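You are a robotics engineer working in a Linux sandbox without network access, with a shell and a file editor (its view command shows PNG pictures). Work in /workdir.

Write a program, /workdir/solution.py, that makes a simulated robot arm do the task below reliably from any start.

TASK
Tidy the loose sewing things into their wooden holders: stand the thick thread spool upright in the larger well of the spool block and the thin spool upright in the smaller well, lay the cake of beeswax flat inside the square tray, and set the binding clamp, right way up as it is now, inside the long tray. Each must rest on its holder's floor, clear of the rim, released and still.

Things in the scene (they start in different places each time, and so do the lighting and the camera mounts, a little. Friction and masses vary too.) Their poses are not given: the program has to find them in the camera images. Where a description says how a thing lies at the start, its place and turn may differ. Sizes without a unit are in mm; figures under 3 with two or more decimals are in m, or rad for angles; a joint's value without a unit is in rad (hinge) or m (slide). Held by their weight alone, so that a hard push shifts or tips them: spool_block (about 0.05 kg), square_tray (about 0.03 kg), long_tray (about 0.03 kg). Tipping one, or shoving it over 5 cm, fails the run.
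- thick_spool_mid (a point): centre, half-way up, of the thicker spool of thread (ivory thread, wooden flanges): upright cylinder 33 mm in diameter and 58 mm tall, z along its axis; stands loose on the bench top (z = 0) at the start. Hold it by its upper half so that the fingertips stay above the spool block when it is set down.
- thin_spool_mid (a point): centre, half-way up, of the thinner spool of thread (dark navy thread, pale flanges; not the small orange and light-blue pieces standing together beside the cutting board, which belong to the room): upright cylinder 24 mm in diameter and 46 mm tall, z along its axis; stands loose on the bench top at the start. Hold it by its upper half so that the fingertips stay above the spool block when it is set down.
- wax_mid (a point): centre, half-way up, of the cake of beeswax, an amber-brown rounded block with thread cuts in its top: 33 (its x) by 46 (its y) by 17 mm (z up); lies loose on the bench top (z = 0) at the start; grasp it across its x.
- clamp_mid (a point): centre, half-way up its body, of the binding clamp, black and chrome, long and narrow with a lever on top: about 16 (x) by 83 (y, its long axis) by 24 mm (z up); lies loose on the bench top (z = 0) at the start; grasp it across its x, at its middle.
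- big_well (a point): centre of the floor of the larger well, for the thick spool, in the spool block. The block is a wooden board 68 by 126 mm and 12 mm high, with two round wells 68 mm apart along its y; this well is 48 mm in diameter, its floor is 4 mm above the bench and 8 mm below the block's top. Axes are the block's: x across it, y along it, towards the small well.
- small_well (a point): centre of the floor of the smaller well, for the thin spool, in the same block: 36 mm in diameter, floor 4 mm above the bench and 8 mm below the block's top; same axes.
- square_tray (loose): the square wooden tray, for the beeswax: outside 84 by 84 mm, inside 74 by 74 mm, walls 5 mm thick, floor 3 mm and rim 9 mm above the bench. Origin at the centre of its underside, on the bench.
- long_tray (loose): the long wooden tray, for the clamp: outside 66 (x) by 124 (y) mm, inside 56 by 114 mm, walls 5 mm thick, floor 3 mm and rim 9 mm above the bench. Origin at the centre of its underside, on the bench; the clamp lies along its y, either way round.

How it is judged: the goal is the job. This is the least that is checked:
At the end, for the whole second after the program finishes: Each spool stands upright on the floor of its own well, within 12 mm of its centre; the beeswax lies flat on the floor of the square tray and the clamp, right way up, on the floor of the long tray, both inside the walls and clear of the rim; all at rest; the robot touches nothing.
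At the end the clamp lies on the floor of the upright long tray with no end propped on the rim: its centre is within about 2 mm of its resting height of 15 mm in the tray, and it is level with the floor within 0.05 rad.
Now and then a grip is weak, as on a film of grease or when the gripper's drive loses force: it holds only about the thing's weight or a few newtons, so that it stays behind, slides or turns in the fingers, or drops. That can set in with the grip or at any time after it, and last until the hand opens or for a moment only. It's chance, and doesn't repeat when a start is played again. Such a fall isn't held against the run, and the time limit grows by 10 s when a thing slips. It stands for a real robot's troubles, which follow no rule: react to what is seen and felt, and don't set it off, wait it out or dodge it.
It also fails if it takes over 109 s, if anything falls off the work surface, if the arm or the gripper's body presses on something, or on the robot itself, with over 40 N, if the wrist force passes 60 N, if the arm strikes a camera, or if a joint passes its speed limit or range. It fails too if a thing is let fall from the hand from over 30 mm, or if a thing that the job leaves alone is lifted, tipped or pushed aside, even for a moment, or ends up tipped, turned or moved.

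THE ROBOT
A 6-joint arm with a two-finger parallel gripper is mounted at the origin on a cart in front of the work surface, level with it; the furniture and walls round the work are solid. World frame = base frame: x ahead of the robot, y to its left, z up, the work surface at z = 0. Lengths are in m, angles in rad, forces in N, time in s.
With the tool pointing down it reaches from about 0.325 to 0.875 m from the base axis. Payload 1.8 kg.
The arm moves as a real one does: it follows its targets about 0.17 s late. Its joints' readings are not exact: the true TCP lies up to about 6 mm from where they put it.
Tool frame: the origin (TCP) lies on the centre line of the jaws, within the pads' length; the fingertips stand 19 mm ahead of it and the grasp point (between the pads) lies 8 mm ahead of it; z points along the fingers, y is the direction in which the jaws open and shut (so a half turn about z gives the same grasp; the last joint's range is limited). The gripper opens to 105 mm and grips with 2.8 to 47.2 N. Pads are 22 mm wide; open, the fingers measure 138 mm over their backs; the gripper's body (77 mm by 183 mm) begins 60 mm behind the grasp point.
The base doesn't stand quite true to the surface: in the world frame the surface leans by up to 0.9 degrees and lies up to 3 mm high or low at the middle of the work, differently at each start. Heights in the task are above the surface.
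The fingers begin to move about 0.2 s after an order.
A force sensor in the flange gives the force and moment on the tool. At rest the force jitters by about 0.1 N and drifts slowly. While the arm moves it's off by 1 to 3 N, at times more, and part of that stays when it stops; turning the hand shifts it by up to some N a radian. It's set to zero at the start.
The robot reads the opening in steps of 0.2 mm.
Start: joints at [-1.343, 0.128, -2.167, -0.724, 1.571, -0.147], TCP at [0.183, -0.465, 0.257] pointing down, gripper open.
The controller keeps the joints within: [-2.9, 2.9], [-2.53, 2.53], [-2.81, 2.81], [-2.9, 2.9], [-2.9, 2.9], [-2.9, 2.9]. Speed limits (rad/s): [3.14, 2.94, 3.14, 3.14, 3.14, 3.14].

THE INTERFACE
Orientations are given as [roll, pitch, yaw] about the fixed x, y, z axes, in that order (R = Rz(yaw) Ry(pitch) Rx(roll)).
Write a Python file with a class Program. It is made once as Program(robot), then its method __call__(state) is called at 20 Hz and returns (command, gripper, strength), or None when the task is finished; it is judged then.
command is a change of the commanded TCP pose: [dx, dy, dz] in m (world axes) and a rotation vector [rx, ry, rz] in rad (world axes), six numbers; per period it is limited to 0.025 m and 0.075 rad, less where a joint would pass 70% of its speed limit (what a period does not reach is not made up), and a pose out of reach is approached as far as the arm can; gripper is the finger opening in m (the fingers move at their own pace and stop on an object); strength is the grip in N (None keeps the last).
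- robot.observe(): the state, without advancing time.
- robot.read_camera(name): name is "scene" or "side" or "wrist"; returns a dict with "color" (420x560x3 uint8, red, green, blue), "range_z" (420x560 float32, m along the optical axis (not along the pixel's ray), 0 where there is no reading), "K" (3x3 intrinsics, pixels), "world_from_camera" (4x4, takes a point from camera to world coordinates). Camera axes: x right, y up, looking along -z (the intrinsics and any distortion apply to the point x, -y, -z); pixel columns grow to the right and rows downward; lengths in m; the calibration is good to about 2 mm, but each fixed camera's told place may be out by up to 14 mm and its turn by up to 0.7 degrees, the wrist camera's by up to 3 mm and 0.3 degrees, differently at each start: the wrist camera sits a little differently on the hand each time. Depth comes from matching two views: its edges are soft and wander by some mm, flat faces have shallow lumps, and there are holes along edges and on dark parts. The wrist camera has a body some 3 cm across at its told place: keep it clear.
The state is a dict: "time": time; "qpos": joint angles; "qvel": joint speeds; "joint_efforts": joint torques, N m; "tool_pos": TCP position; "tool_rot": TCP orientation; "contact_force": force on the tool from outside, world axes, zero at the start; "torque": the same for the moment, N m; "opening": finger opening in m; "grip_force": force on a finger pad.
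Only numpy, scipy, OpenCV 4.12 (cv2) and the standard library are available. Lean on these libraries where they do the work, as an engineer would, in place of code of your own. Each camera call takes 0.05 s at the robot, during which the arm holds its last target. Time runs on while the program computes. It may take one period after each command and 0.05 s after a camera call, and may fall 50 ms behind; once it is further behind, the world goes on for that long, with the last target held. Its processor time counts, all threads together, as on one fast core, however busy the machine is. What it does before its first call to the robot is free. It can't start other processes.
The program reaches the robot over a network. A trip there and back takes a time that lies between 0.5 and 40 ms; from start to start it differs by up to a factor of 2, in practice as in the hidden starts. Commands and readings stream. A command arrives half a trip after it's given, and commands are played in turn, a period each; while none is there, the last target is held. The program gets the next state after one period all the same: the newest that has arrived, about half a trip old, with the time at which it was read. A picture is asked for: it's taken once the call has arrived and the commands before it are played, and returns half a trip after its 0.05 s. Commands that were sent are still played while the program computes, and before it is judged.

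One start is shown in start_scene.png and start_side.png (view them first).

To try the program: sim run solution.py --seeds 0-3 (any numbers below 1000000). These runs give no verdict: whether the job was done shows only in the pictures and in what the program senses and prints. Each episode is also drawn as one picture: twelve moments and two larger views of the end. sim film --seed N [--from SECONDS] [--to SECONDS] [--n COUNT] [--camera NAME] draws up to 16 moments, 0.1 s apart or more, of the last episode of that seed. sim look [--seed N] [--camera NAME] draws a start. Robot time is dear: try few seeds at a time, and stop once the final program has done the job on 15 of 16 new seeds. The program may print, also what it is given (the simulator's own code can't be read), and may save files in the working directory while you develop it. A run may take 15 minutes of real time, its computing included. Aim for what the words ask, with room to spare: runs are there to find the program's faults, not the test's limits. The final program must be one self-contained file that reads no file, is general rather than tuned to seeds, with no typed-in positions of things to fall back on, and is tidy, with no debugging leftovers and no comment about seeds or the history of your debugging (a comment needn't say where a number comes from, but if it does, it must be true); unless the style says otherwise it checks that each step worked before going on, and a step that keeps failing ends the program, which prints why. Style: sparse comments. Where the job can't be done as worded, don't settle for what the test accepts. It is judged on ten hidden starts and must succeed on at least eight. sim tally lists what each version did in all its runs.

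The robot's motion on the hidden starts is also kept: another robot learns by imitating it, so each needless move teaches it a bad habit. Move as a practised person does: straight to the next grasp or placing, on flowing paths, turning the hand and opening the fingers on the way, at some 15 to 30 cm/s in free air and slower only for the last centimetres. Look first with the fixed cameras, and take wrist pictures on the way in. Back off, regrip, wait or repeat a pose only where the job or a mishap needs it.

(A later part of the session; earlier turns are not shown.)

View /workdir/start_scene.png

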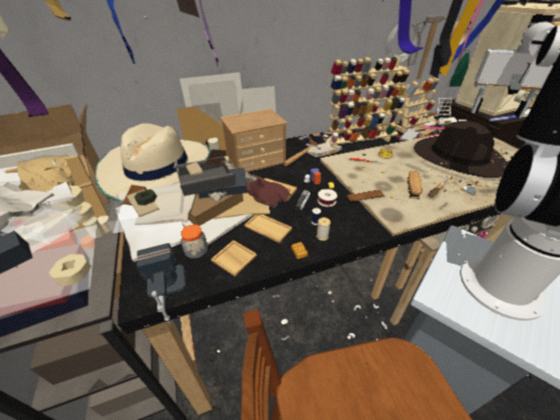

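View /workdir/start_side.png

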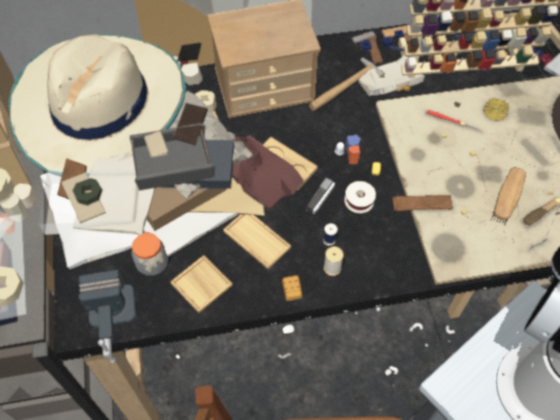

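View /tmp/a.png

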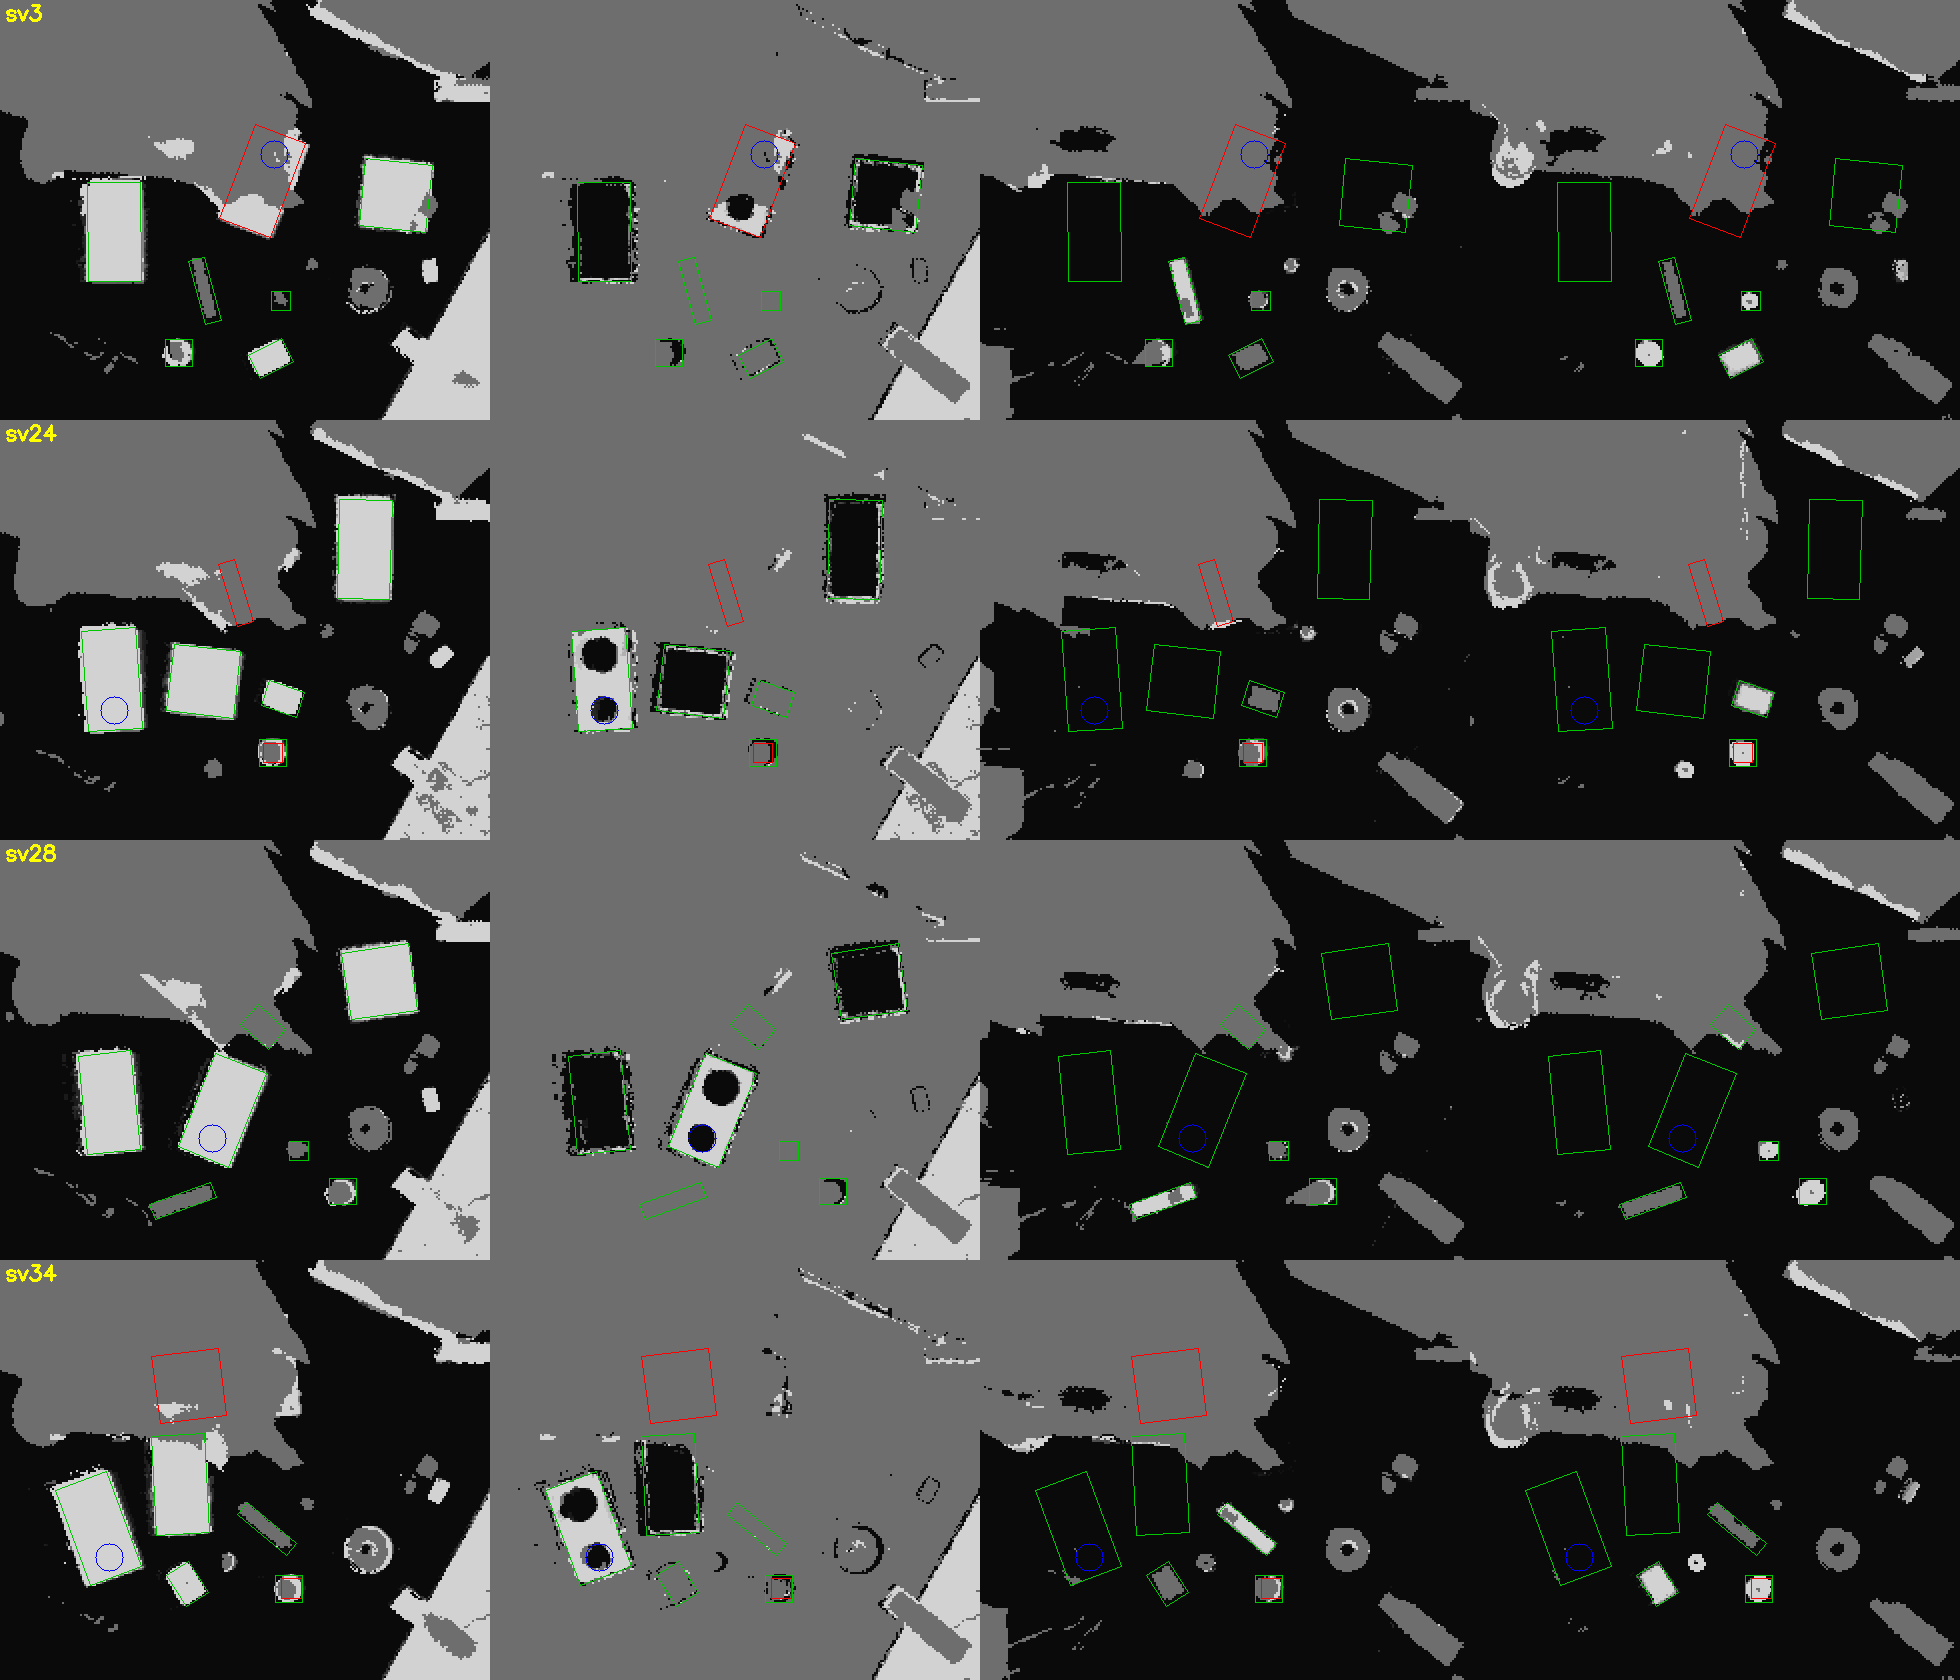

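```bash
cd /workdir/dev; cat > t2.py <<'E'
import pickle,numpy as np,cv2,part1 as S
o=[]
for s in ('sv3','sv24','sv28','sv34','sv11','sv8','sv33'):
    p,l=pickle.load(open('../data/%s.pkl'%s,'rb'));c=p[1];v=S.View(c,np.zeros(3))
    hsv=cv2.cvtColor(c['color'],cv2.COLOR_RGB2HSV)
    m=np.zeros((420,560,3),'u1');m[v.wood]=(80,180,220);m[v.amber]=(0,0,255);m[v.white]=255;m[v.cloth]=(128,0,128);m[v.bare]=(0,60,0)
    h=cv2.applyColorMap((np.clip(v.height/.06,0,1)*255).astype('u1'),cv2.COLORMAP_TURBO)
    o.append(np.vstack([cv2.resize(x[160:320,230:390],None,fx=1.75,fy=1.75,interpolation=0) for x in (c['color'][...,::-1],m,cv2.applyColorMap(hsv[...,1],cv2.COLORMAP_TURBO),h)]))
cv2.imwrite('/tmp/a.png',np.hstack(o))
E
python3 t2.py
```

View /tmp/a.png

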